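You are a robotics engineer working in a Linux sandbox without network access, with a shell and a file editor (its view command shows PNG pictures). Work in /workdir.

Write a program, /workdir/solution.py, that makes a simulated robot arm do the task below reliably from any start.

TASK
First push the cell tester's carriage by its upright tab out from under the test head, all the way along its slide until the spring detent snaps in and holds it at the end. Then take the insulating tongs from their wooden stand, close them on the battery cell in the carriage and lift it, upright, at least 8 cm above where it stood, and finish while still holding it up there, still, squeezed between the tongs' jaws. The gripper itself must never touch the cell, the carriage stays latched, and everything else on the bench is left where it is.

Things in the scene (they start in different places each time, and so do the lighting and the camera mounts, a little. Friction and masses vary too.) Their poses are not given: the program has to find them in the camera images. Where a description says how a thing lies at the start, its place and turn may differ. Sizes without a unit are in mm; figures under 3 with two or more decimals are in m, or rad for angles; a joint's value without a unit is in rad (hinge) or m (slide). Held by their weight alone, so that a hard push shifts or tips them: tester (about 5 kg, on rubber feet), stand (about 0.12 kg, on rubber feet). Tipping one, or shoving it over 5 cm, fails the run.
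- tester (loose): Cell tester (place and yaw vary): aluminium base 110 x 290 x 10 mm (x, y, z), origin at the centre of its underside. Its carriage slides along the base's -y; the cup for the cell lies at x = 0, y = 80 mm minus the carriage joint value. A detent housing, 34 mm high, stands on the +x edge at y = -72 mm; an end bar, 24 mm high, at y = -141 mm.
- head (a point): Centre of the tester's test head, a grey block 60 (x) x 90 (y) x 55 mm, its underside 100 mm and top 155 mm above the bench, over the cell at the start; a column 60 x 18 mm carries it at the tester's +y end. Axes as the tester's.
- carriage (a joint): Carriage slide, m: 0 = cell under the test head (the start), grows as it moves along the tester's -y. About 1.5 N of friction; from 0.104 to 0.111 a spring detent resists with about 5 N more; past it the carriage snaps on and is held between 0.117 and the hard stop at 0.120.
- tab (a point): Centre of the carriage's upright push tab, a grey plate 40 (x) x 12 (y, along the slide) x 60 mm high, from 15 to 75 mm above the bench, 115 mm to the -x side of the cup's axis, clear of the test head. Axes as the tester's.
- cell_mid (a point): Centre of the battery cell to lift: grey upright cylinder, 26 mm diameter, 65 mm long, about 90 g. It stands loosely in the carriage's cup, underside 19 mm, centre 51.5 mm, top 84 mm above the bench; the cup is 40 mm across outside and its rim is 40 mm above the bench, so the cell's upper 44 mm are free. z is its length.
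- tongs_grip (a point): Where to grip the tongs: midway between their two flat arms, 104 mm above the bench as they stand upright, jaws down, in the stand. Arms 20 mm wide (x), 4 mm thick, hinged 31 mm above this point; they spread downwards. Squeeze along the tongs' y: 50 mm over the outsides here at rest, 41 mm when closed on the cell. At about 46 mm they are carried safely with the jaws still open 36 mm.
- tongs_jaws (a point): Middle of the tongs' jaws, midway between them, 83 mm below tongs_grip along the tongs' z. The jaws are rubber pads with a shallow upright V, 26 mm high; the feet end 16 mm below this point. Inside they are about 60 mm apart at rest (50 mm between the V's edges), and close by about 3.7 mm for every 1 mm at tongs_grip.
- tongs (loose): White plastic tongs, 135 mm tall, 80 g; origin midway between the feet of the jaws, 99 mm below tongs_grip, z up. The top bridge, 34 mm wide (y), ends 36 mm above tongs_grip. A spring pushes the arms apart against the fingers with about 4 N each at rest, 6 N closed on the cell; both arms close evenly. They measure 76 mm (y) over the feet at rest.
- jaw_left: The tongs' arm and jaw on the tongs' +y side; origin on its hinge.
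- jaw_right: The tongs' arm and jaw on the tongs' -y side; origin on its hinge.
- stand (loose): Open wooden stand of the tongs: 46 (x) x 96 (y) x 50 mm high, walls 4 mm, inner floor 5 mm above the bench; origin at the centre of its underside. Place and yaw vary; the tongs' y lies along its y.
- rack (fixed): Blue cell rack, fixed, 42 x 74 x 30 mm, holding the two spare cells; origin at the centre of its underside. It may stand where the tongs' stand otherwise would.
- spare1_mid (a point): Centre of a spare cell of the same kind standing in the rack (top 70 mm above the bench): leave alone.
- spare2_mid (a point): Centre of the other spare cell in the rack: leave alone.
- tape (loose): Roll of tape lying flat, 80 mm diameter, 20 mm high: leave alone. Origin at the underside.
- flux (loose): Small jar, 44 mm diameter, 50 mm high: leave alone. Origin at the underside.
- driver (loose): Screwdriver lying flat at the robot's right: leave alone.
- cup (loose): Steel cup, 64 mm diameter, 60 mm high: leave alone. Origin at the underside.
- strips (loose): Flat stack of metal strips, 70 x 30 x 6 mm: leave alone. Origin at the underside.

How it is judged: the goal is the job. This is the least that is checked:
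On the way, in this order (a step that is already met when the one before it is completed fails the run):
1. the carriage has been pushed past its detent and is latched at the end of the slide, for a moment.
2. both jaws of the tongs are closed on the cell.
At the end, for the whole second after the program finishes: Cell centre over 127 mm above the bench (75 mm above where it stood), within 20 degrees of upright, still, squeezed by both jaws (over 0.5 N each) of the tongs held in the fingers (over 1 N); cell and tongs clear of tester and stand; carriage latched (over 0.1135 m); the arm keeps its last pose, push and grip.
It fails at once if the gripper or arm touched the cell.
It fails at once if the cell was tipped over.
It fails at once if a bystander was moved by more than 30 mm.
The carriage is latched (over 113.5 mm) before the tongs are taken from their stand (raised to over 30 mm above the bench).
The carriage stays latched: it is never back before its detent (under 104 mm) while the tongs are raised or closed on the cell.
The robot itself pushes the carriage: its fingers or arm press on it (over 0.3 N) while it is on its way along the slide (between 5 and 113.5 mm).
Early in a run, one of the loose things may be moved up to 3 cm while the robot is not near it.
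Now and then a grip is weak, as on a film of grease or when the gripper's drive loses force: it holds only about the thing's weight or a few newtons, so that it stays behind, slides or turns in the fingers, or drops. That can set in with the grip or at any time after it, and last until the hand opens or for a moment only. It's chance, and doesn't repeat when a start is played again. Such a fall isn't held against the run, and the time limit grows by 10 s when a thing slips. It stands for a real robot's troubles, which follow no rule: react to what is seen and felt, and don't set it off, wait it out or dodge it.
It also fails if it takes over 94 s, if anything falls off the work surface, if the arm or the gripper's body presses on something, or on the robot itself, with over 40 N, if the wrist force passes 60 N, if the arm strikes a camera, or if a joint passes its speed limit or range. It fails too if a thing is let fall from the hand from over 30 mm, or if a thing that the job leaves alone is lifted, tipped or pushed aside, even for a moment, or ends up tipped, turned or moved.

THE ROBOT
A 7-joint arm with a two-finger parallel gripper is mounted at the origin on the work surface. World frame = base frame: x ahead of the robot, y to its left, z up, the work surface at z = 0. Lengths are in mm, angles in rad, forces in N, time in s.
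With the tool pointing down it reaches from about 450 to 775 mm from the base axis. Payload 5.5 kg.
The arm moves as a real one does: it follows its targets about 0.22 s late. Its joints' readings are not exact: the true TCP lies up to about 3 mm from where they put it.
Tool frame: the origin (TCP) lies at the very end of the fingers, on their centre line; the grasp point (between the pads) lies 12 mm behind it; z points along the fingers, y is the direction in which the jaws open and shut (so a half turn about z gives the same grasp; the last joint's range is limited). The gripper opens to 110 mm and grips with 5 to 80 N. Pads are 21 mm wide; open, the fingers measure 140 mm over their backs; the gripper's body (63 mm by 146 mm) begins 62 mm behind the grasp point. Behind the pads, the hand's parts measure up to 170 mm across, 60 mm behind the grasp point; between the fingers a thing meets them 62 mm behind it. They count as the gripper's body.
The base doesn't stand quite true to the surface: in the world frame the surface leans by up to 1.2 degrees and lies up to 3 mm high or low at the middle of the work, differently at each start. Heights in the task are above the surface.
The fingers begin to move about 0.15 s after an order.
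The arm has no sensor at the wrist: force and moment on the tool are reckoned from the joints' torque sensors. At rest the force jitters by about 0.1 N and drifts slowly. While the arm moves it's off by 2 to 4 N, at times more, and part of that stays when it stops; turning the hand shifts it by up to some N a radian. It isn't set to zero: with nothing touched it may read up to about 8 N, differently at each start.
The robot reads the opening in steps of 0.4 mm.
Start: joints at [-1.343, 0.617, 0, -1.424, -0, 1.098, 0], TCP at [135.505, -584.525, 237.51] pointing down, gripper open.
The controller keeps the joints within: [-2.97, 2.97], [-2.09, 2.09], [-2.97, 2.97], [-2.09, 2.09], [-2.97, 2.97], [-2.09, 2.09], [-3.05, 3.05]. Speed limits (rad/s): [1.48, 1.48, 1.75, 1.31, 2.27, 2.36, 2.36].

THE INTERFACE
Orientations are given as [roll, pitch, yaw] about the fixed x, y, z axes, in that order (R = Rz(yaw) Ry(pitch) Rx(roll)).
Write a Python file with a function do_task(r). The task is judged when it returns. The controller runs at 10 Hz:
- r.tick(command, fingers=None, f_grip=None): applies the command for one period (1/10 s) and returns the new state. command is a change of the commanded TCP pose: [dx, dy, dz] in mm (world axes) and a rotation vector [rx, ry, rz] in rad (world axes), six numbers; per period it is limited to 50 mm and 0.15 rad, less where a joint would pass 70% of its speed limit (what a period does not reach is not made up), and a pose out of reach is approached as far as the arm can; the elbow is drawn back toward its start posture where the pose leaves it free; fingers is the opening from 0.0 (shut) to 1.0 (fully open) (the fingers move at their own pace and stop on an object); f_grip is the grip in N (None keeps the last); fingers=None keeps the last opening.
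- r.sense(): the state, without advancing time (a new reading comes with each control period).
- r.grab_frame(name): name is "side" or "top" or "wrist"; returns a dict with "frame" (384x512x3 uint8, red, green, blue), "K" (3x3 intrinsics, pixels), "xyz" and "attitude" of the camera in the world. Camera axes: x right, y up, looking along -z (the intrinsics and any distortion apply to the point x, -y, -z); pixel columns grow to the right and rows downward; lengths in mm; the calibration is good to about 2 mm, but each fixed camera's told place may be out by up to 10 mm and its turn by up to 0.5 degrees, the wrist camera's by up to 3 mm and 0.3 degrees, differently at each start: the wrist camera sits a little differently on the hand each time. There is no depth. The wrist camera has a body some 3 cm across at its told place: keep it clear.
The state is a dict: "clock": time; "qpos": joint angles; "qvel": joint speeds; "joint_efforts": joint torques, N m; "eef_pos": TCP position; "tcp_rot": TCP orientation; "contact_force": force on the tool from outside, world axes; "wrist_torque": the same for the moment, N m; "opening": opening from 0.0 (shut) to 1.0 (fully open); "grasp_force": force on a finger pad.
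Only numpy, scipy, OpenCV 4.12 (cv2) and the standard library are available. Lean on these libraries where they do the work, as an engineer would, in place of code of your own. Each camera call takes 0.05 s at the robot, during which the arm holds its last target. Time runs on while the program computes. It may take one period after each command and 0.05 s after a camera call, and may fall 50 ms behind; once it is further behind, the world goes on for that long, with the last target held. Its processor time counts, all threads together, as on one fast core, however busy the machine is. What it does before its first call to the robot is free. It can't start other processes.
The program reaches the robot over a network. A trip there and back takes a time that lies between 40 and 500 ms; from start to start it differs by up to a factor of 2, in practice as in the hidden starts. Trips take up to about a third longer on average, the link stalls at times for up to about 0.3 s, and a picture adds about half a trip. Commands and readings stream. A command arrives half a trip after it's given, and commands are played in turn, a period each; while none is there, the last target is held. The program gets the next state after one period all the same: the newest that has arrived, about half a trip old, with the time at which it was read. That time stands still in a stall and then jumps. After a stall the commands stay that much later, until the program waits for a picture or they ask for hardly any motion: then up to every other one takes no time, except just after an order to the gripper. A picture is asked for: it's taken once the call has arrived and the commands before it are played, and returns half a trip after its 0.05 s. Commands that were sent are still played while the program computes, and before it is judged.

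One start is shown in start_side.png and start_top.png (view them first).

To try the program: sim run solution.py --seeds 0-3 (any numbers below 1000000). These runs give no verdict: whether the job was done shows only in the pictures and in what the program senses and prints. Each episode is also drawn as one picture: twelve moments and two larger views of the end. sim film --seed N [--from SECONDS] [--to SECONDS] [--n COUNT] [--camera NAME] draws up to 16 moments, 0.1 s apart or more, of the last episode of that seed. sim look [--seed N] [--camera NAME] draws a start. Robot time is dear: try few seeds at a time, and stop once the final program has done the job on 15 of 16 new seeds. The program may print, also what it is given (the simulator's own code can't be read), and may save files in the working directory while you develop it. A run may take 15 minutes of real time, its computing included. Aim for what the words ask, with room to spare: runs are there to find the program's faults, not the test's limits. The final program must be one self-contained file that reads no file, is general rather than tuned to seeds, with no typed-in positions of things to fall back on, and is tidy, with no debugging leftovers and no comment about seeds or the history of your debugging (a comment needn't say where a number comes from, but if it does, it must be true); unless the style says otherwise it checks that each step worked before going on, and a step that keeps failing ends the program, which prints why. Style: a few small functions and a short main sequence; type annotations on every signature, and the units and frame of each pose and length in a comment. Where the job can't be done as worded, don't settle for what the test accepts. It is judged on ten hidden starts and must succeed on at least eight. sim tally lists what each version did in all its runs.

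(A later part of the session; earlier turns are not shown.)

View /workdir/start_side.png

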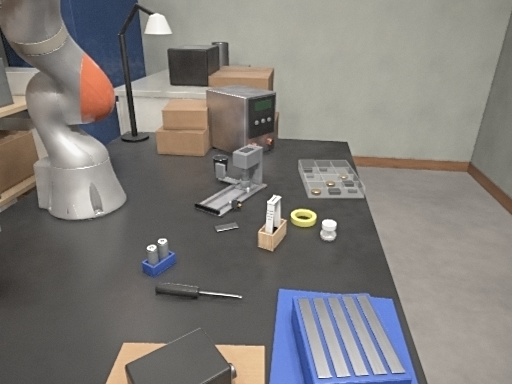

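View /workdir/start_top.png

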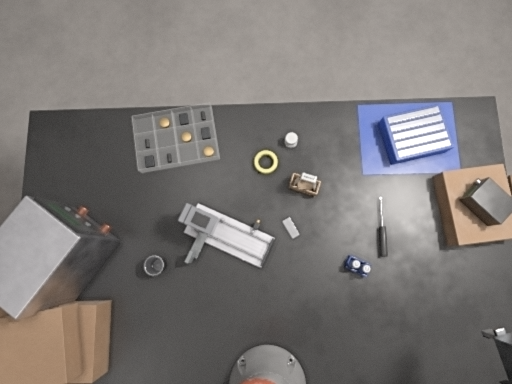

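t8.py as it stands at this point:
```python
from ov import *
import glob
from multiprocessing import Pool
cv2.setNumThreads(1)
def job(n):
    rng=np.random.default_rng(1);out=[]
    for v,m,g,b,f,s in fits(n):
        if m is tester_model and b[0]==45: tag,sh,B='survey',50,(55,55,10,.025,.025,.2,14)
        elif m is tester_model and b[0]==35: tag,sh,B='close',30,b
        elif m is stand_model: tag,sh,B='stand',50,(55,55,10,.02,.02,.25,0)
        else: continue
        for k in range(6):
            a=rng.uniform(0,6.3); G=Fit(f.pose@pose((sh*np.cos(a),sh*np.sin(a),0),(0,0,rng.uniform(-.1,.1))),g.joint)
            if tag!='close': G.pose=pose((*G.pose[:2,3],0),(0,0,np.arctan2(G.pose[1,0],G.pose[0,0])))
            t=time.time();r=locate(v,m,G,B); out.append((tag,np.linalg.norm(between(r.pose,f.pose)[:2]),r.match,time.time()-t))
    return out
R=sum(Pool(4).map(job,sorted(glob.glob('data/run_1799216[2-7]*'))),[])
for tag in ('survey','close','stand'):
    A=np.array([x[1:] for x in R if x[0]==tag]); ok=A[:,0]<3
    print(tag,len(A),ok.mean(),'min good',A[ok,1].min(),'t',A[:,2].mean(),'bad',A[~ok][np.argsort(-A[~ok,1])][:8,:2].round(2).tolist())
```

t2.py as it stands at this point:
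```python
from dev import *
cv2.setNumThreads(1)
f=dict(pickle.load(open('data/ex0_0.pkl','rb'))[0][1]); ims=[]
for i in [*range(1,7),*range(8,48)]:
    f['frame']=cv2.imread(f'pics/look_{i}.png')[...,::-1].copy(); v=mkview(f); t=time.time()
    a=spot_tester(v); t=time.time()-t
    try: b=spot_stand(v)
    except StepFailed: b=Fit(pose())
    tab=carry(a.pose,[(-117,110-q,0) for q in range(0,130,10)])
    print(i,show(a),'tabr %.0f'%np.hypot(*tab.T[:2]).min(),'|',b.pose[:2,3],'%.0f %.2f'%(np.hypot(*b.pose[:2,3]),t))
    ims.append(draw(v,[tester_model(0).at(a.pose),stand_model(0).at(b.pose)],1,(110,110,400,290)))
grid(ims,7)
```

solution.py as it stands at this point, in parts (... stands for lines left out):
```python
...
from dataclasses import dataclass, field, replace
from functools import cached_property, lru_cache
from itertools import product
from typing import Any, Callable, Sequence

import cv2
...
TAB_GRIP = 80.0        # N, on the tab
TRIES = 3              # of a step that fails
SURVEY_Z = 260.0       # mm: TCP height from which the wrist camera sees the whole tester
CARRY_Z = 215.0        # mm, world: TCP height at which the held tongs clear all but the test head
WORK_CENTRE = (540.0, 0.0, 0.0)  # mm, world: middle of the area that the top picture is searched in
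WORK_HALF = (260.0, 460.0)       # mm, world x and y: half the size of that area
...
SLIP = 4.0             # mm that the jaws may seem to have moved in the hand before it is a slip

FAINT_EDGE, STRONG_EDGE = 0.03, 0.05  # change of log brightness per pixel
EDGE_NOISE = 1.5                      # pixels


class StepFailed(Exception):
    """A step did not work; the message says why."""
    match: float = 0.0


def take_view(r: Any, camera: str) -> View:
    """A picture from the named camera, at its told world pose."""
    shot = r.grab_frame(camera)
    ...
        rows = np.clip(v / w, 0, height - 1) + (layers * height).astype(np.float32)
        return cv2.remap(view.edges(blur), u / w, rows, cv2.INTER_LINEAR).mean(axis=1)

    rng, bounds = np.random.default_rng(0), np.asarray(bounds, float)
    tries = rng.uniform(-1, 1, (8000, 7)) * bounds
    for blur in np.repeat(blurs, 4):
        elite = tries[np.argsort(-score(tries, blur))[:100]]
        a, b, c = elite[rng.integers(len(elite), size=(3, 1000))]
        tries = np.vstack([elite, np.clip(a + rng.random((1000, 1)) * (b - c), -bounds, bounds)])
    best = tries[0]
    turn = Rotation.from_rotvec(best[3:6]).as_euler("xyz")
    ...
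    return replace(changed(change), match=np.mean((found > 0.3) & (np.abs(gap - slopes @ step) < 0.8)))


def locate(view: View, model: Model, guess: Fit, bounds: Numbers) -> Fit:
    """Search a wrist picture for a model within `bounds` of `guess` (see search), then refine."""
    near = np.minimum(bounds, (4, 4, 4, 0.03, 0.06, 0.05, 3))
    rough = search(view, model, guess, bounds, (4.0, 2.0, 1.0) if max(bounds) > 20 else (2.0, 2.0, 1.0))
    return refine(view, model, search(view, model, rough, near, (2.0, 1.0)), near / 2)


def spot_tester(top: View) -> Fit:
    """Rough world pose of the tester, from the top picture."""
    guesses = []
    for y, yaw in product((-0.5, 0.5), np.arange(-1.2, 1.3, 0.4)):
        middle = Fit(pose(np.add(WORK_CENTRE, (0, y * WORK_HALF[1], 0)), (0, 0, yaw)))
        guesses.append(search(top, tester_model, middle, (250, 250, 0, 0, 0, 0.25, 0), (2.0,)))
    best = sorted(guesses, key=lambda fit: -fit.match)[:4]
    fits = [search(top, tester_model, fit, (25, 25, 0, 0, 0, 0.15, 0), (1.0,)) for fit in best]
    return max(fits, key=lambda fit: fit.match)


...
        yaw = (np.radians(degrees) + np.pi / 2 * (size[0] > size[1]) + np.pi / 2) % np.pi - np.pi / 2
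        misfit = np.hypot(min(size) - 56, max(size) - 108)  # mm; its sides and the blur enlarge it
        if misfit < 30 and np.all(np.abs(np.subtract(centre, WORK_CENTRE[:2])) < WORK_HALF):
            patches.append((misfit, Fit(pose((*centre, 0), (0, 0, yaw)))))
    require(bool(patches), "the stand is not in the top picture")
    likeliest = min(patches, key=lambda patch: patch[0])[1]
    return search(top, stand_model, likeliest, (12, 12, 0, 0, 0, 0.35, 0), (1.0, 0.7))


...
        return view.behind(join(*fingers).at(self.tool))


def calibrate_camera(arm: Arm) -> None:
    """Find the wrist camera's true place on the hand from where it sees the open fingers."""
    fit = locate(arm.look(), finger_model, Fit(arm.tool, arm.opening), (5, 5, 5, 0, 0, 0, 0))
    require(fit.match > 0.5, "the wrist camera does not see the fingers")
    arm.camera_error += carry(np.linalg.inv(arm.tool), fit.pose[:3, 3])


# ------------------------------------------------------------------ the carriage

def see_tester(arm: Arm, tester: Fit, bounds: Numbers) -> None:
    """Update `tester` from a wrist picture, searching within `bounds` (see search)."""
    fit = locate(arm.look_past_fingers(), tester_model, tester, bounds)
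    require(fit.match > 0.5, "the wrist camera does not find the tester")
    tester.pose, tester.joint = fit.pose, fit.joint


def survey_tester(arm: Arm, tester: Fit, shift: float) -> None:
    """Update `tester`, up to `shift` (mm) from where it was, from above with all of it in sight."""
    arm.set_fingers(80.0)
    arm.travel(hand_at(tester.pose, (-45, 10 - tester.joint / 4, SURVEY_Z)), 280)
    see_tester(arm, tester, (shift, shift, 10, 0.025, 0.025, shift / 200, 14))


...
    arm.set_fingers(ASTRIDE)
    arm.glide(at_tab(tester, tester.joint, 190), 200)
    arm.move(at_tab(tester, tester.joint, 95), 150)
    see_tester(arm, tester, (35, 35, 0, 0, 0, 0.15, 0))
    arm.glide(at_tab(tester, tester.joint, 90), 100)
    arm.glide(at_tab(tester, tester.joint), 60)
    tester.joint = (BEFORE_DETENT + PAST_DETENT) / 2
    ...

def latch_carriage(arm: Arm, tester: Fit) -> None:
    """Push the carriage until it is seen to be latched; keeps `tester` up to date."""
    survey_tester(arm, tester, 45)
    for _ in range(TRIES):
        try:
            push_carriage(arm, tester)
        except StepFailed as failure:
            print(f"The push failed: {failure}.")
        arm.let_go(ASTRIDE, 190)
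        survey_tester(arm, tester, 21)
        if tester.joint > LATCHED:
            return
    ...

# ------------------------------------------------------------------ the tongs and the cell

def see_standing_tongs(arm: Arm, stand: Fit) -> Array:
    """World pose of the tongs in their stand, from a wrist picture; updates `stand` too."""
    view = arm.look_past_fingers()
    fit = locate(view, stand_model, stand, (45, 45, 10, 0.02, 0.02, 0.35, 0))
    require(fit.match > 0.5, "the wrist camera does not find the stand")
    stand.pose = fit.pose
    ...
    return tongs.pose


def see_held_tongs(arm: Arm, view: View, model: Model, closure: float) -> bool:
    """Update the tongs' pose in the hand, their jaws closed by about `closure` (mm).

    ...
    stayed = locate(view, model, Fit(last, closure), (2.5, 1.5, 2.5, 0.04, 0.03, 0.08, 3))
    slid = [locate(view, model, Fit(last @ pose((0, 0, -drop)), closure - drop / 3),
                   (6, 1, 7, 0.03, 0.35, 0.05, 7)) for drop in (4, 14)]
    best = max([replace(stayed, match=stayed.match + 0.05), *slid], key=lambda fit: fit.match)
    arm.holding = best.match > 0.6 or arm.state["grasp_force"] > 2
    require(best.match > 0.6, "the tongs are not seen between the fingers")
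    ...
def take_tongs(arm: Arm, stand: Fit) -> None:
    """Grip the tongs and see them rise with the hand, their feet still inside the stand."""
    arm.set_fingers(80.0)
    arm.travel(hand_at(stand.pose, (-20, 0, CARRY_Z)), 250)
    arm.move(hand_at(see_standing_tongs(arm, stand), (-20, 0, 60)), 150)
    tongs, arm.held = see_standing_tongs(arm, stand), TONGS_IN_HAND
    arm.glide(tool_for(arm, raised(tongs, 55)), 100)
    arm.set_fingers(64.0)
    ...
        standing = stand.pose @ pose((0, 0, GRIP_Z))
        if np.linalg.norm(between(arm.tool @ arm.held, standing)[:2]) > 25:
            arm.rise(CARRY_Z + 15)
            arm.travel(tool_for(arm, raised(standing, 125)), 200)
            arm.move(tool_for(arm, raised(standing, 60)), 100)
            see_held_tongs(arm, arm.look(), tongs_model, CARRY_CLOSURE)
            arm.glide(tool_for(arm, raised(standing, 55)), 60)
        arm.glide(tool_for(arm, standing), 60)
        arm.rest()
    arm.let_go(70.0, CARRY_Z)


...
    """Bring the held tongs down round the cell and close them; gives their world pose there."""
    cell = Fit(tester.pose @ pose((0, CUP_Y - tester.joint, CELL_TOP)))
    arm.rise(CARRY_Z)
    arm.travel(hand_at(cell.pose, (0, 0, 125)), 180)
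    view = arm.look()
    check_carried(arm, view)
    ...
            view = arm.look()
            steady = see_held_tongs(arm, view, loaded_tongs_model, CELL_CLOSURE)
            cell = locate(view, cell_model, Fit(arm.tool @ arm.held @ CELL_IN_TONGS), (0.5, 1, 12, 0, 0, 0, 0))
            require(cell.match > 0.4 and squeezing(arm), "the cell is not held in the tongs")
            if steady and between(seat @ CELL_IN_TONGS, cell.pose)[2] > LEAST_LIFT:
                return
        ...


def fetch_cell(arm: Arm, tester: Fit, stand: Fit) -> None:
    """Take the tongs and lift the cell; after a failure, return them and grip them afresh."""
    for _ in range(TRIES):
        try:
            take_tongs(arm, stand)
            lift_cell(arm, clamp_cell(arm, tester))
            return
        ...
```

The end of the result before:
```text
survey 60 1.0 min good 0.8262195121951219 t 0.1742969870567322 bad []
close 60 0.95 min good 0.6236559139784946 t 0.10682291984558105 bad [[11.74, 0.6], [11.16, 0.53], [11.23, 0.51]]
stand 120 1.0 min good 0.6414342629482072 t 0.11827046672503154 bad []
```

```bash
cd /workdir; python3 - <<'E'
s=open('solution.py').read()
def rep(a,b):
    global s
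    assert s.count(a)==1,(a,s.count(a)); s=s.replace(a,b)
rep("""    rng, bounds = np.random.default_rng(0), np.asarray(bounds, float)
    tries = rng.uniform""","""    bounds = np.asarray(bounds, float)
    tries = RANDOM.uniform""")
rep("elite[rng.integers","elite[RANDOM.integers"); rep("a + rng.random","a + RANDOM.random")
rep("EDGE_NOISE = 1.5                      # pixels\n","EDGE_NOISE = 1.5                      # pixels\nRANDOM = np.random.default_rng(0)     # for the searches\n")
a=s.index("def locate("); b=s.index("def spot_tester")
s=s[:a]+'''def locate(view: View, model: Model, guess: Fit, bounds: Numbers) -> Fit:
    """Search a wrist picture for a model within `bounds` of `guess` (see search), then refine.

    A wide search can end on the wrong edges, so it is made three times and the best is kept.
    """
    near, fits = np.minimum(bounds, (4, 4, 4, 0.03, 0.06, 0.05, 3)), []
    for first_blur in (4.0, 4.0, 2.0) if max(bounds) > 25 else (2.0,):
        rough = search(view, model, guess, bounds, (first_blur, 2.0, 1.0))
        fits.append(refine(view, model, search(view, model, rough, near, (2.0, 1.0)), near / 2))
    return best_of(fits)


'''+s[b:]
rep('''def take_view(''','''def best_of(fits: list[Fit]) -> Fit:
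    """The fit that matches best."""
    return max(fits, key=attrgetter("match"))


def take_view(''')
rep("from typing","from operator import attrgetter\nfrom typing")
rep('''    best = sorted(guesses, key=lambda fit: -fit.match)[:4]
    fits = [search(top, tester_model, fit, (25, 25, 0, 0, 0, 0.15, 0), (1.0,)) for fit in best]
    return max(fits, key=lambda fit: fit.match)''','''    return best_of([search(top, tester_model, guess, (25, 25, 0, 0, 0, 0.15, 0), (1.0,))
                    for guess in sorted(guesses, key=attrgetter("match"))[-4:]])''')
rep("patches.append((misfit, Fit(pose((*centre, 0), (0, 0, yaw)))))","patches.append(Fit(pose((*centre, 0), (0, 0, yaw)), match=1 - misfit / 30))")
rep('''    likeliest = min(patches, key=lambda patch: patch[0])[1]
    return search(top, stand_model, likeliest,''','''    return search(top, stand_model, best_of(patches),''')
rep("max([replace(stayed, match=stayed.match + 0.05), *slid], key=lambda fit: fit.match)","best_of([replace(stayed, match=stayed.match + 0.05), *slid])")
a=s.index("def calibrate_camera"); b=s.index("# ------------------------------------------------------------------ the carriage")
s=s[:a]+'''def calibrate_camera(arm: Arm) -> None:
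    """Find the wrist camera's true place on the hand from where it sees the open fingers."""
    for _ in range(TRIES):
        fit = locate(arm.look(), finger_model, Fit(arm.tool, arm.opening), (5, 5, 5, 0, 0, 0, 0))
        if fit.match > 0.55:
            arm.camera_error = carry(np.linalg.inv(arm.tool), fit.pose[:3, 3])
            return
        arm.move(raised(arm.target @ pose(rpy=(0, 0, -0.3)), 20), 200)  # for another light on them
    raise StepFailed("the wrist camera does not see the fingers")


'''+s[b:]
rep('''def see_tester(arm: Arm, tester: Fit, bounds: Numbers) -> None:
    """Update `tester` from a wrist picture, searching within `bounds` (see search)."""
    fit = locate(arm.look_past_fingers(), tester_model, tester, bounds)
    require(fit.match > 0.5, "the wrist camera does not find the tester")
    tester.pose, tester.joint = fit.pose, fit.joint
''','''def see_tester(arm: Arm, tester: Fit, bounds: Numbers) -> float:
    """Update `tester` from a wrist picture, within `bounds` (see search); gives its shift (mm)."""
    fit = locate(arm.look_past_fingers(), tester_model, tester, bounds)
    require(fit.match > 0.55, "the wrist camera does not find the tester")
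    shift = np.linalg.norm(between(tester.pose, fit.pose)[:3])
    tester.pose, tester.joint = fit.pose, fit.joint
    return shift
''')
rep("SURVEY_Z)), 280)","SURVEY_Z)), 330)"); rep("shift / 200, 14","shift / 250, 14"); rep("survey_tester(arm, tester, 45)","survey_tester(arm, tester, 55)")
rep("""        arm.let_go(ASTRIDE, 190)
        survey_tester(arm, tester, 21)""","""            shift = 55
        arm.let_go(ASTRIDE, 190)
        survey_tester(arm, tester, shift)""")
rep("""            push_carriage(arm, tester)
""","""            push_carriage(arm, tester)
            shift = 20  # mm that the tester may have moved by
""")
rep('''    see_tester(arm, tester, (35, 35, 0, 0, 0, 0.15, 0))
''','''    require(see_tester(arm, tester, (35, 35, 0, 0, 0, 0.15, 0)) < 6, "the tester is not where it was")
''')
rep("(45, 45, 10, 0.02, 0.02, 0.35, 0)","(shift, shift, 10, 0.02, 0.02, 0.25, 0)")
a=s.index("def see_standing_tongs"); b=s.index("def see_held_tongs")
s=s[:a]+'''def see_stand(view: View, stand: Fit) -> None:
    """Update `stand` from a wrist picture."""
    fit = locate(view, stand_model, stand, (55, 55, 10, 0.02, 0.02, 0.25, 0))
    require(fit.match > 0.5, "the wrist camera does not find the stand")
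    stand.pose = fit.pose


def see_standing_tongs(arm: Arm, stand: Fit) -> Array:
    """World pose of the tongs in their stand, from a wrist picture; updates `stand` too."""
    view = arm.look_past_fingers()
    see_stand(view, stand)
    tongs = locate(view.behind(stand_model(0).at(stand.pose)), tongs_model,
                   Fit(stand.pose @ pose((0, 0, GRIP_Z))), (10, 10, 4, 0.02, 0.02, 0.2, 1))
    require(tongs.match > 0.55, "the tongs are not standing in their stand")
    return tongs.pose


'''+s[b:]
rep('''    arm.travel(hand_at(stand.pose, (-20, 0, CARRY_Z)), 250)
    arm.move(hand_at(see_standing_tongs(arm, stand), (-20, 0, 60)), 150)
''','''    arm.travel(hand_at(stand.pose, (-20, 0, HOVER_Z)), 200)
''')
rep("arm.let_go(70.0, CARRY_Z)","arm.let_go(70.0, HOVER_Z)")
rep("CARRY_Z = 215.0 ","HOVER_Z = 168.0        # mm: TCP height just above the standing tongs and the test head\nCARRY_Z = 215.0 ")
rep('''grip them afresh."""
''','''grip them afresh."""
    arm.travel(hand_at(stand.pose, (-20, 0, CARRY_Z)), 300)
    see_stand(arm.look_past_fingers(), stand)
''')
rep("cell.match > 0.4 and","cell.match > 0.55 and")
rep("(0, 0, 125)), 180)","(0, 0, 125)), 220)")
rep("raised(standing, 125)), 200)\n            arm.move(tool_for(arm, raised(standing, 60)), 100)","raised(standing, 110)), 220)")
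rep("arm.glide(tool_for(arm, raised(standing, 55)), 60)","arm.glide(tool_for(arm, raised(standing, 55)), 100)")
open('solution.py','w').write(s)
E
OMP_NUM_THREADS=1 python3 t8.py; OMP_NUM_THREADS=1 python3 t2.py | awk '{print $1,$2,$3,$(NF-4),$(NF-3),$(NF-2),$(NF-1)}' | grep -c " 0$"; cat solution.py
```

View /workdir/m.png

```text
survey 60 1.0 min good 0.8348348348348348 t 0.4166748841603597 bad []
close 60 0.95 min good 0.6378378378378379 t 0.2657453974088033 bad [[11.74, 0.61], [11.2, 0.53], [11.23, 0.51]]
stand 120 1.0 min good 0.6721991701244814 t 0.2789270083109538 bad []
0
"""Latch the cell tester's carriage, take the tongs and lift the cell with them.

Lengths are in mm, angles in rad, forces in N, times in s. A pose is a 4x4 matrix; it is
in the world (base) frame unless said otherwise. Things are found by fitting models of
their edges to the pictures: roughly in the top camera's, exactly in the wrist camera's.
"""
from __future__ import annotations

from dataclasses import dataclass, field, replace
from functools import cached_property, lru_cache
from itertools import product
from operator import attrgetter
from typing import Any, Callable, Sequence

import cv2
import numpy as np
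from scipy.spatial.transform import Rotation

Array = np.ndarray
Numbers = Sequence[float] | Array
Solid = tuple[Array, Array]  # a box: the pose of its centre and its half size (mm)

PERIOD = 0.1           # s, of the controller
STROKE = 110.0         # mm, the gripper's full opening
TONGS_GRIP = 40.0      # N, most that the fingers press on the tongs with
TAB_GRIP = 80.0        # N, on the tab
TRIES = 3              # of a step that fails
SURVEY_Z = 260.0       # mm: TCP height from which the wrist camera sees the whole tester
HOVER_Z = 168.0        # mm: TCP height just above the standing tongs and the test head
CARRY_Z = 215.0        # mm, world: TCP height at which the held tongs clear all but the test head
WORK_CENTRE = (540.0, 0.0, 0.0)  # mm, world: middle of the area that the top picture is searched in
WORK_HALF = (260.0, 460.0)       # mm, world x and y: half the size of that area

CUP_Y = 80.0           # mm, tester frame: the cup and the tab at the start of the slide
TAB_X = -109.0         # mm, tester frame: where the fingers take the tab
ASTRIDE = 34.0         # mm between the pads, one on each side of the tab
PUSH_Z = 56.0          # mm, tester frame: TCP height for the push; the camera then clears the head
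PUSH_LEAN = 0.08       # rad: the wrist leans away from the base, to reach a tab that is near it
HOLD_DOWN = 20.0       # N down on the tab, so that the tester's feet outlast the detent
STIFFNESS = 30.0       # N per mm of commanded depth, pressing on the clamped tab
BEFORE_DETENT = 99.0   # mm of slide
PAST_DETENT = 115.5    # mm of slide: from here the detent itself pulls the carriage home
LATCHED = 114.5        # mm of slide beyond which the detent holds the carriage
CELL_TOP = 84.5        # mm, tester frame: the cell's top face
CLAMP_DEPTH = 19.0     # mm from the cell's top face down to the middle of the jaws
TRIAL_LIFT = 14.0      # mm: the cell is carried but still inside its cup
LIFT = 100.0           # mm that the cell is raised by
LEAST_LIFT = 86.0      # mm: the 80 asked for, and room for the error of seeing it

GRIP_Z = 104.0         # mm, stand frame: the tongs' grip point, the origin of the tongs frame here
JAWS_Z = -83.0         # mm, tongs frame: middle of the jaws
CARRY_OPENING = 46.5   # mm between the pads: tongs held, their jaws open
SQUEEZE_OPENING = 36.0  # mm, commanded: the cell stops the fingers before it
CARRY_CLOSURE = 8.0    # mm that each jaw has closed by at that opening
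CELL_CLOSURE = 15.0    # mm that each jaw has closed by on the cell
SLIP = 4.0             # mm that the jaws may seem to have moved in the hand before it is a slip

FAINT_EDGE, STRONG_EDGE = 0.03, 0.05  # change of log brightness per pixel
EDGE_NOISE = 1.5                      # pixels
RANDOM = np.random.default_rng(0)     # for the searches


class StepFailed(Exception):
    """A step did not work; the message says why."""


def require(condition: bool, reason: str) -> None:
    if not condition:
        raise StepFailed(reason)


# ------------------------------------------------------------------ poses

def pose(xyz: Numbers = (0, 0, 0), rpy: Numbers = (0, 0, 0)) -> Array:
    """Pose from a position (mm) and roll, pitch, yaw (rad), both in the parent frame."""
    result = np.eye(4)
    result[:3, :3], result[:3, 3] = Rotation.from_euler("xyz", rpy).as_matrix(), xyz
    return result


def carry(frame: Array, points: Numbers) -> Array:
    """Points (mm) given in `frame`, expressed in that frame's parent."""
    return np.asarray(points, float) @ frame[:3, :3].T + frame[:3, 3]


def between(start: Array, end: Array) -> Array:
    """Shift (mm) and rotation vector (rad) from one pose to another, in their parent's axes."""
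    turn = Rotation.from_matrix(end[:3, :3] @ start[:3, :3].T).as_rotvec()
    return np.r_[end[:3, 3] - start[:3, 3], turn]


def raised(frame: Array, height: float) -> Array:
    """The world pose `frame`, moved up by `height` (mm)."""
    return pose((0, 0, height)) @ frame


def hand_at(frame: Array, xyz: Numbers, lean: float = 0.0) -> Array:
    """World pose of the tool pointing down at `xyz` (mm) in `frame`, camera to the frame's +x."""
    return frame @ pose(xyz, (0, np.pi + lean, 0))


TONGS_IN_HAND = pose((0, 0, -12), (0, np.pi, 0))  # tool frame: the tongs, gripped as intended
CELL_IN_TONGS = pose((0, 0, JAWS_Z + CLAMP_DEPTH))  # tongs frame: the clamped cell's top face


# ------------------------------------------------------------------ edge models

@dataclass
class Shape:
    """Points on a thing's edges (mm), their unit tangents, and the boxes that can hide them."""
    points: Array
    tangents: Array
    solids: list[Solid]

    def at(self, frame: Array) -> Shape:
        """This shape, given in `frame`, expressed in that frame's parent."""
        return Shape(carry(frame, self.points), self.tangents @ frame[:3, :3].T,
                     [(frame @ centre, half) for centre, half in self.solids])


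Model = Callable[[float], Shape]  # a thing's shape in its own frame, for a joint value (mm)


def join(*parts: Shape) -> Shape:
    """One shape of several that are given in the same frame."""
    return Shape(np.vstack([p.points for p in parts]), np.vstack([p.tangents for p in parts]),
                 [solid for p in parts for solid in p.solids])


def block(centre: Numbers, size: Numbers) -> Shape:
    """Box (mm, the thing's frame) that hides what is in or behind it but shows no edges."""
    return Shape(np.zeros((0, 3)), np.zeros((0, 3)), [(pose(centre), np.array(size) / 2)])


def line(middle: Numbers, axis: int, length: float, gap: float) -> Shape:
    """Straight edge along an axis of the thing's frame, a point about every `gap`; all in mm."""
    count = max(1, round(length / gap))
    tangents = np.tile(np.eye(3)[axis], (count, 1))
    along = ((np.arange(count) + 0.5) / count - 0.5) * length
    return Shape(middle + along[:, None] * tangents, tangents, [])


def box(centre: Numbers, size: Numbers, gap: float) -> Shape:
    """Solid box with its twelve edges, a point about every `gap`; all in mm, the thing's frame."""
    return join(block(centre, size),
                *[line(centre + np.roll([0, a, b], axis) * size, axis, size[axis], gap)
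                  for axis, a, b in product(range(3), (-0.5, 0.5), (-0.5, 0.5))])


def ring(frame: Array, radius: float, count: int) -> Shape:
    """Circle (radius in mm) about the z axis of `frame`, a pose in the thing's frame."""
    angle = np.linspace(0, 2 * np.pi, count, endpoint=False)
    c, s = np.cos(angle), np.sin(angle)
    return Shape(radius * np.c_[c, s, 0 * c], np.c_[-s, c, 0 * c], []).at(frame)


@lru_cache
def tester_model(slide: float) -> Shape:
    """The tester in its own frame (mm), its carriage `slide` mm along the slide."""
    y = CUP_Y - slide
    return join(box((0, 0, 5), (110, 290, 10), 7),            # base
                box((0, -142, 17), (100, 7.5, 14), 10),       # end bar
                box((64, -72, 25), (22, 15.5, 18), 7),        # detent housing
                box((4.5, 81, 127.5), (59.5, 88, 55), 8),     # head
                box((4.5, 80, 156.5), (36.5, 50.5, 2), 7),    # plate on the head
                box((4.5, 134, 82.5), (59.5, 18, 145), 10),   # column
                box((-116, y, 45), (39.5, 11.5, 60), 5),      # tab
                box((-72.5, y, 19.5), (87, 30, 4), 5))        # the tab's arm


@lru_cache
def stand_model(_: float) -> Shape:
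    """The stand's four walls in its own frame (mm)."""
    return join(*[box((21 * s, 0, 25.5), (4, 96, 49), 4) for s in (-1, 1)],
                *[box((0, 46 * s, 25.5), (38, 4, 49), 4) for s in (-1, 1)])


@lru_cache
def cell_model(_: float) -> Shape:
    """The cell's terminal, cap and shoulder (mm), origin at the centre of its top face."""
    return join(ring(pose(), 6.1, 28), ring(pose(), 11.0, 48), ring(pose((0, 0, -2.5)), 12.7, 24))


@lru_cache
def tongs_model(closure: float) -> Shape:
    """The tongs (mm), origin at the grip point, each jaw `closure` mm further in than at rest."""
    pads = [box((0, 0, 0), (14.5, 3.8, 26), 3).at(pose((6.2 * s, -4.2, -114.4), (0, 0, -0.335 * s)))
            for s in (-1, 1)]
    arm = join(box((0, 0, -64), (19.8, 4, 128), 10), *pads)
    knuckle = join(block((0, 0, 0), (20, 7, 7)), line((0, 4.3, 0), 0, 20, 2),
                   *[ring(pose((10 * s, 0, 0), (0, np.pi / 2, 0)), 4.4, 20) for s in (-1, 1)])
    side = join(arm.at(pose(rpy=(0.125 - closure / 114, 0, 0))), knuckle).at(pose((0, 19.1, 31)))
    bridge = join(block((0, 0, 32.6), (19.2, 34, 3.4)),
                  *[line((9.6 * s, 0, z), 1, 28, 1.5) for s in (-1, 1) for z in (30.9, 34.3)],
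                  *[line((2.1 * s, 0, 36), 1, 28, 2) for s in (-1, 1)])
    return join(side, side.at(pose(rpy=(0, 0, np.pi))), bridge)


@lru_cache
def loaded_tongs_model(closure: float) -> Shape:
    """The tongs as in tongs_model, with the cell between their jaws."""
    cell = join(cell_model(0), block((0, 0, -33), (21, 21, 65)))
    return join(tongs_model(closure), cell.at(CELL_IN_TONGS))


@lru_cache
def finger_model(opening: float) -> Shape:
    """Pads and fingers in the tool frame (mm) at an opening (mm)."""
    return join(*[box((0, s * (opening / 2 + 1.5), -13), (21, 3, 26), 1.5) for s in (-1, 1)],
                *[box((0, s * (opening / 2 + 9), -40), (21, 12, 80), 4) for s in (-1, 1)])


# ------------------------------------------------------------------ fitting models to pictures

@dataclass
class View:
    """A picture (log brightness per colour), its intrinsics (pixels) and where it was taken."""
    image: Array
    K: Array
    camera: Array  # world pose; x right, y down, z ahead
    solids: list[Solid] = field(default_factory=list)  # world frame: what blocks the sight
    blurred: dict[float, Array] = field(default_factory=dict)

    def project(self, points: Array) -> Array:
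        """Pixels of world points (mm)."""
        rays = (points - self.camera[:3, 3]) @ self.camera[:3, :3] @ self.K.T
        return rays[..., :2] / rays[..., 2:]

    def behind(self, shape: Shape) -> View:
        """This view, with the world-frame `shape` in the way too."""
        return replace(self, solids=self.solids + shape.solids)

    def edges(self, blur: float) -> Array:
        """The picture's edge layers, blurred by `blur` pixels."""
        if not self.blurred:
            self.blurred[0] = edge_layers(self.image)
        if blur not in self.blurred:
            self.blurred[blur] = cv2.GaussianBlur(self.blurred[0], (0, 0), blur)
        return self.blurred[blur]


@dataclass
class Fit:
    """A thing's world pose, its joint value (mm), and how well its edges match there (0 to 1)."""
    pose: Array
    joint: float = 0.0
    match: float = 0.0


def best_of(fits: list[Fit]) -> Fit:
    """The fit that matches best."""
    return max(fits, key=attrgetter("match"))


def take_view(r: Any, camera: str) -> View:
    """A picture from the named camera, at its told world pose."""
    shot = r.grab_frame(camera)
    return View(np.log(shot["frame"].astype(np.float32) + 30), np.array(shot["K"]),
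                pose(shot["xyz"], shot["attitude"]) @ pose(rpy=(np.pi, 0, 0)))


def edge_layers(image: Array) -> Array:
    """Edge strength, 0 to 1, for 12 directions of the normal: 12 pictures, one below the other."""
    gx, gy = (cv2.Sobel(image, cv2.CV_32F, *order, scale=1 / 8) for order in ((1, 0), (0, 1)))
    xx, xy, yy = (cv2.transform(p, np.ones((1, 3)) / 3) for p in (gx * gx, gx * gy, gy * gy))
    strength = (xx + yy) / (xx + yy + STRONG_EDGE ** 2)
    direction = cv2.phase(xx - yy, 2 * xy)  # twice the normal's angle
    return np.vstack([strength * np.maximum(np.cos(direction - k * np.pi / 6) - 0.6, 0) / 0.4
                      for k in range(12)])


def seen_edges(view: View, shape: Shape) -> tuple[Array, Array, Array]:
    """Indices, pixels and image normals of the unhidden edge points of a world-frame shape."""
    pixels = view.project(shape.points)
    along = view.project(shape.points + shape.tangents) - pixels
    length = np.linalg.norm(along, axis=1) + 1e-9
    seen = np.all((pixels > 4) & (pixels < np.array(view.image.shape[1::-1]) - 5), axis=1)
    seen &= length > 0.2 * np.median(length)
    for centre, half in shape.solids + view.solids:
        inverse, inner = np.linalg.inv(centre), half - 0.2
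        eye = carry(inverse, view.camera[:3, 3])
        ray = carry(inverse, shape.points) - eye + 1e-9
        a, b = (-inner - eye) / ray, (inner - eye) / ray
        enter, leave = np.minimum(a, b).max(axis=1), np.maximum(a, b).min(axis=1)
        seen &= (enter > leave) | (enter > 1) | (leave < 0)
    normals = along[:, ::-1] * (1, -1) / length[:, None]
    return np.flatnonzero(seen), pixels[seen], normals[seen]


def search(view: View, model: Model, guess: Fit, bounds: Numbers, blurs: Numbers) -> Fit:
    """Best match of a model to the picture's edges, by an evolving random search about `guess`.

    `bounds` is how far the guess may be out, in its own frame: x, y, z (mm), roll, pitch,
    yaw (rad) and the joint (mm). `blurs` is the blur (pixels) of the edges at each stage.
    """
    shape = model(guess.joint)
    index, _, normals = seen_edges(view, shape.at(guess.pose))
    if len(index) < 20:
        return replace(guess, match=0.0)
    thin = np.linspace(0, len(index) - 1, min(len(index), 200)).astype(int)
    points = shape.points[index[thin]]
    motion = model(guess.joint + 1).points[index[thin]] - points  # mm per mm of the joint
    columns = np.c_[points, motion, np.ones(len(thin))].T.astype(np.float32)
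    height = view.image.shape[0]
    layers = np.round(np.arctan2(normals[thin, 1], normals[thin, 0]) * 12 / np.pi) % 12
    to_image = view.K @ (np.linalg.inv(view.camera) @ guess.pose)[:3]

    def score(tries: Array, blur: float) -> Array:
        """Mean edge strength under the model for each row of changes, ordered as `bounds`."""
        turn = to_image[:, :3] @ Rotation.from_rotvec(tries[:, 3:6]).as_matrix()
        shift = tries[:, :3] @ to_image[:, :3].T + to_image[:, 3]
        matrices = np.dstack([turn, turn * tries[:, 6, None, None], shift]).transpose(1, 0, 2)
< truncated lines 317-447 >
...) -> bool:
        """Hold the pose until `done`, for `limit` (s) at most; says whether it came true."""
        for _ in range(round(limit / PERIOD)):
            self.step(self.target)
            if done():
                return True
        return False

    def glide(self, goal: Array, speed: float, most_force: float = 25.0) -> None:
        """Command a smooth straight move to the world pose `goal` at up to `speed` (mm/s)."""
        start, way, unloaded = self.target, between(self.target, goal), self.state["contact_force"]
        periods = max(np.linalg.norm(way[:3]) / speed, np.linalg.norm(way[3:]) / 0.8) / PERIOD
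        shares = np.convolve(np.ones(int(periods) + 1), (1, 2, 2, 1))
        for share in np.cumsum(shares) / shares.sum():
            here = pose(start[:3, 3] + share * way[:3])
            here[:3, :3] = Rotation.from_rotvec(share * way[3:]).as_matrix() @ start[:3, :3]
            self.step(here)
            if np.linalg.norm(self.state["contact_force"] - unloaded) > most_force:
                self.glide(self.tool, speed, np.inf)
                raise StepFailed("the hand ran into something")

    def move(self, goal: Array, speed: float, most_force: float = 25.0) -> None:
        """Glide to the world pose `goal`, come to rest there and make up what the arm fell short."""
        def there() -> bool:
            error = between(self.tool, goal)
            return np.linalg.norm(error[:3]) < 0.5 and np.linalg.norm(error[3:]) < 0.003

        for _ in range(3):
            self.glide(goal, speed, most_force)
            if self.wait(there, 1.8):
                return
            self.target = self.tool
        raise StepFailed("the arm does not reach its goal")

    def travel(self, goal: Array, speed: float) -> None:
        """Move to the world pose `goal` at up to `speed` (mm/s), going round the arm's base."""
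        start, end = (complex(*p[:2, 3]) for p in (self.target, goal))  # mm, world x + iy
        if abs(np.angle(end / start)) > 0.9:
            middle = start * np.sqrt(end / start)
            halfway = pose((middle.real, middle.imag, max(self.target[2, 3], goal[2, 3])))
            turn = Rotation.from_rotvec(between(self.target, goal)[3:] / 2)
            halfway[:3, :3] = turn.as_matrix() @ self.target[:3, :3]
            self.glide(halfway, speed)
        self.move(goal, speed)

    def rise(self, height: float) -> None:
        """Glide straight up until the TCP is at least at `height` (mm, world)."""
        self.glide(raised(self.target, max(0.0, height - self.target[2, 3])), 120)

    def set_fingers(self, opening: float, duration: float = 0.0, grip: float = TONGS_GRIP) -> None:
        """Command an opening (mm) with a grip (N), evenly over `duration` (s)."""
        self.grip = grip
        for self.fingers in np.linspace(self.fingers, opening, round(duration / PERIOD) + 1)[1:]:
            self.step(self.target)
        self.fingers = opening

    def let_go(self, opening: float, height: float) -> None:
        """Stop pressing, open the fingers to `opening` (mm) and rise to `height` (mm, world)."""
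        self.step(raised(self.target, 0.5))
        self.set_fingers(opening, 0.5)
        require(self.wait(lambda: self.opening > opening - 8, 2), "the fingers do not open")
        self.holding = False
        self.rise(height)

    def rest(self) -> None:
        """Let the arm finish its orders and get a fresh state: a picture waits for the link."""
        for _ in range(5):
            self.step(self.target)
        self.look()

    def look(self) -> View:
        """Wrist picture of the arm at rest, with the hand's body as an obstacle to the sight."""
        view = take_view(self.r, "wrist")
        self.state = self.r.sense()
        view.camera[:3, 3] -= self.tool[:3, :3] @ self.camera_error
        return view.behind(block((0, 0, -134), (63, 170, 100)).at(self.tool))

    def look_past_fingers(self) -> View:
        """As look, for things on the bench: the fingers are obstacles too."""
        view = self.look()
        fingers = [block((0, s * (self.opening / 2 + 7.5), -40), (25, 19, 84)) for s in (-1, 1)]
        return view.behind(join(*fingers).at(self.tool))


def calibrate_camera(arm: Arm) -> None:
    """Find the wrist camera's true place on the hand from where it sees the open fingers."""
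    for _ in range(TRIES):
        fit = locate(arm.look(), finger_model, Fit(arm.tool, arm.opening), (5, 5, 5, 0, 0, 0, 0))
        if fit.match > 0.55:
            arm.camera_error = carry(np.linalg.inv(arm.tool), fit.pose[:3, 3])
            return
        arm.move(raised(arm.target @ pose(rpy=(0, 0, -0.3)), 20), 200)  # for another light on them
    raise StepFailed("the wrist camera does not see the fingers")


# ------------------------------------------------------------------ the carriage

def see_tester(arm: Arm, tester: Fit, bounds: Numbers) -> float:
    """Update `tester` from a wrist picture, within `bounds` (see search); gives its shift (mm)."""
    fit = locate(arm.look_past_fingers(), tester_model, tester, bounds)
    require(fit.match > 0.55, "the wrist camera does not find the tester")
    shift = np.linalg.norm(between(tester.pose, fit.pose)[:3])
    tester.pose, tester.joint = fit.pose, fit.joint
    return shift


def survey_tester(arm: Arm, tester: Fit, shift: float) -> None:
    """Update `tester`, up to `shift` (mm) from where it was, from above with all of it in sight."""
    arm.set_fingers(80.0)
    arm.travel(hand_at(tester.pose, (-45, 10 - tester.joint / 4, SURVEY_Z)), 330)
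    see_tester(arm, tester, (shift, shift, 10, 0.025, 0.025, shift / 250, 14))


def at_tab(tester: Fit, slide: float, height: float = PUSH_Z) -> Array:
    """World pose of the hand astride the tab at `slide` (mm), at `height` (mm, tester frame)."""
    return hand_at(tester.pose, (TAB_X, CUP_Y - slide, height), PUSH_LEAN)


def hold_down(arm: Arm, tester: Fit) -> float:
    """Clamp the tab just before the detent and press it down; gives the height (mm, tester frame)."""
    unloaded, height = arm.state["contact_force"][2], PUSH_Z
    arm.set_fingers(0.0, 0.8, TAB_GRIP)
    arm.rest()
    require(8 < arm.opening < 16, "the tab is not between the fingers")
    for _ in range(4):
        lacking = HOLD_DOWN - (arm.state["contact_force"][2] - unloaded)  # N
        if abs(lacking) < 4:
            return height
        height -= lacking / STIFFNESS
        require(height > PUSH_Z - 1.6, "the fingers slip on the tab")
        arm.step(at_tab(tester, BEFORE_DETENT, height))
        arm.rest()
    raise StepFailed("the load on the tab does not settle")


def push_carriage(arm: Arm, tester: Fit) -> None:
    """Push the tab along the slide with one finger, then clamped and held down through the detent.

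    The detent can resist with over 20 N, enough to slide the tester if it is not held down.
    """
    arm.set_fingers(ASTRIDE)
    arm.glide(at_tab(tester, tester.joint, 190), 200)
    arm.move(at_tab(tester, tester.joint, 95), 150)
    require(see_tester(arm, tester, (35, 35, 0, 0, 0, 0.15, 0)) < 6, "the tester is not where it was")
    arm.glide(at_tab(tester, tester.joint, 90), 100)
    arm.glide(at_tab(tester, tester.joint), 60)
    tester.joint = (BEFORE_DETENT + PAST_DETENT) / 2
    arm.move(at_tab(tester, BEFORE_DETENT), 70)
    arm.glide(at_tab(tester, PAST_DETENT, hold_down(arm, tester)), 15, 38)
    arm.rest()


def latch_carriage(arm: Arm, tester: Fit) -> None:
    """Push the carriage until it is seen to be latched; keeps `tester` up to date."""
    survey_tester(arm, tester, 55)
    for _ in range(TRIES):
        try:
            push_carriage(arm, tester)
            shift = 20  # mm that the tester may have moved by
        except StepFailed as failure:
            print(f"The push failed: {failure}.")
            shift = 55
        arm.let_go(ASTRIDE, 190)
        survey_tester(arm, tester, shift)
        if tester.joint > LATCHED:
            return
    raise StepFailed(f"the carriage stays at {tester.joint:.0f} mm, short of the latch")


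# ------------------------------------------------------------------ the tongs and the cell

def see_stand(view: View, stand: Fit) -> None:
    """Update `stand` from a wrist picture."""
    fit = locate(view, stand_model, stand, (55, 55, 10, 0.02, 0.02, 0.25, 0))
    require(fit.match > 0.5, "the wrist camera does not find the stand")
    stand.pose = fit.pose


def see_standing_tongs(arm: Arm, stand: Fit) -> Array:
    """World pose of the tongs in their stand, from a wrist picture; updates `stand` too."""
    view = arm.look_past_fingers()
    see_stand(view, stand)
    tongs = locate(view.behind(stand_model(0).at(stand.pose)), tongs_model,
                   Fit(stand.pose @ pose((0, 0, GRIP_Z))), (10, 10, 4, 0.02, 0.02, 0.2, 1))
    require(tongs.match > 0.55, "the tongs are not standing in their stand")
    return tongs.pose


def see_held_tongs(arm: Arm, view: View, model: Model, closure: float) -> bool:
    """Update the tongs' pose in the hand, their jaws closed by about `closure` (mm).

    Says whether they still lie where they last did.
    """
    last = arm.tool @ arm.held
    stayed = locate(view, model, Fit(last, closure), (2.5, 1.5, 2.5, 0.04, 0.03, 0.08, 3))
    slid = [locate(view, model, Fit(last @ pose((0, 0, -drop)), closure - drop / 3),
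                   (6, 1, 7, 0.03, 0.35, 0.05, 7)) for drop in (4, 14)]
    best = best_of([replace(stayed, match=stayed.match + 0.05), *slid])
    arm.holding = best.match > 0.6 or arm.state["grasp_force"] > 2
    require(best.match > 0.6, "the tongs are not seen between the fingers")
    arm.held = np.linalg.inv(arm.tool) @ best.pose
    return np.linalg.norm(carry(best.pose, (0, 0, JAWS_Z)) - carry(last, (0, 0, JAWS_Z))) < SLIP


def check_carried(arm: Arm, view: View) -> None:
    """Require that the open tongs hang in the fingers as they were gripped."""
    require(see_held_tongs(arm, view, tongs_model, CARRY_CLOSURE), "the tongs slipped in the fingers")
    require(arm.opening < CARRY_OPENING + 2, "the fingers are too weak to squeeze the tongs")


def tool_for(arm: Arm, tongs: Array) -> Array:
    """World pose of the tool that brings the held tongs to the world pose `tongs`."""
    return tongs @ np.linalg.inv(arm.held)


def take_tongs(arm: Arm, stand: Fit) -> None:
    """Grip the tongs and see them rise with the hand, their feet still inside the stand."""
    arm.set_fingers(80.0)
    arm.travel(hand_at(stand.pose, (-20, 0, HOVER_Z)), 200)
    tongs, arm.held = see_standing_tongs(arm, stand), TONGS_IN_HAND
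    arm.glide(tool_for(arm, raised(tongs, 55)), 100)
    arm.set_fingers(64.0)
    arm.move(tool_for(arm, tongs), 100)
    arm.set_fingers(CARRY_OPENING, 0.8)
    arm.holding = True
    arm.wait(lambda: arm.opening < CARRY_OPENING + 0.6, 1.5)
    require(arm.state["grasp_force"] > 2, "the fingers do not feel the tongs")
    arm.move(tool_for(arm, raised(tongs, 25)), 60)
    check_carried(arm, arm.look())


def return_tongs(arm: Arm, stand: Fit) -> None:
    """Put the tongs back into their stand, if they are in the hand, and open it."""
    if arm.holding:
        standing = stand.pose @ pose((0, 0, GRIP_Z))
        if np.linalg.norm(between(arm.tool @ arm.held, standing)[:2]) > 25:
            arm.rise(CARRY_Z + 15)
            arm.travel(tool_for(arm, raised(standing, 110)), 220)
            see_held_tongs(arm, arm.look(), tongs_model, CARRY_CLOSURE)
            arm.glide(tool_for(arm, raised(standing, 55)), 100)
        arm.glide(tool_for(arm, standing), 60)
        arm.rest()
    arm.let_go(70.0, HOVER_Z)


def clamp_cell(arm: Arm, tester: Fit) -> Array:
    """Bring the held tongs down round the cell and close them; gives their world pose there."""
    cell = Fit(tester.pose @ pose((0, CUP_Y - tester.joint, CELL_TOP)))
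    arm.rise(CARRY_Z)
    arm.travel(hand_at(cell.pose, (0, 0, 125)), 220)
    view = arm.look()
    check_carried(arm, view)
    tongs = tongs_model(CARRY_CLOSURE).at(arm.tool @ arm.held)
    cell = locate(view.behind(tongs), cell_model, cell, (8, 8, 0, 0, 0, 0, 0))
    require(cell.match > 0.5, "the cell is not standing in the carriage")
    seat = cell.pose @ np.linalg.inv(CELL_IN_TONGS)
    arm.glide(tool_for(arm, raised(seat, 50)), 60)
    arm.move(tool_for(arm, seat), 50, 10)
    check_carried(arm, arm.look())
    arm.set_fingers(SQUEEZE_OPENING, 1.0)
    arm.wait(lambda: squeezing(arm), 1.5)
    return seat


def squeezing(arm: Arm) -> bool:
    """Whether the fingers press hard on tongs that have stopped on the cell."""
    return arm.state["grasp_force"] > 0.6 * TONGS_GRIP and 39.3 < arm.opening < 44


def lift_cell(arm: Arm, seat: Array) -> None:
    """Lift the cell by the tongs, which clamp it at the world pose `seat`; set it down on a slip."""
    try:
        require(squeezing(arm), "the tongs do not close firmly on the cell")
        arm.move(raised(arm.target, TRIAL_LIFT), 40)
        require(see_held_tongs(arm, arm.look(), loaded_tongs_model, CELL_CLOSURE) and squeezing(arm),
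                "the tongs slip under the cell's weight")
        for _ in range(TRIES):
            arm.move(tool_for(arm, raised(seat, LIFT)), 60)
            view = arm.look()
            steady = see_held_tongs(arm, view, loaded_tongs_model, CELL_CLOSURE)
            cell = locate(view, cell_model, Fit(arm.tool @ arm.held @ CELL_IN_TONGS), (0.5, 1, 12, 0, 0, 0, 0))
            require(cell.match > 0.55 and squeezing(arm), "the cell is not held in the tongs")
            if steady and between(seat @ CELL_IN_TONGS, cell.pose)[2] > LEAST_LIFT:
                return
        raise StepFailed("the tongs keep slipping")
    except StepFailed:
        if arm.holding and squeezing(arm):
            arm.glide(tool_for(arm, raised(seat, 1)), 50)
            arm.rest()
        arm.set_fingers(CARRY_OPENING, 0.5)
        raise


def fetch_cell(arm: Arm, tester: Fit, stand: Fit) -> None:
    """Take the tongs and lift the cell; after a failure, return them and grip them afresh."""
    arm.travel(hand_at(stand.pose, (-20, 0, CARRY_Z)), 300)
    see_stand(arm.look_past_fingers(), stand)
    for _ in range(TRIES):
        try:
            take_tongs(arm, stand)
            lift_cell(arm, clamp_cell(arm, tester))
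            return
        except StepFailed as failure:
            print(f"Lifting the cell failed: {failure}.")
            return_tongs(arm, stand)
    raise StepFailed(f"the cell was not lifted in {TRIES} tries")


def do_task(r: Any) -> None:
    """Latch the carriage, then lift the cell with the tongs and keep holding it."""
    arm = Arm(r)
    try:
        top = take_view(r, "top")
        tester, stand = spot_tester(top), spot_stand(top)
        calibrate_camera(arm)
        latch_carriage(arm, tester)
        fetch_cell(arm, tester, stand)
        print("Done: the carriage is latched and the cell is held up in the tongs.")
    except StepFailed as failure:
        print(f"Stopped: {failure}.")
```

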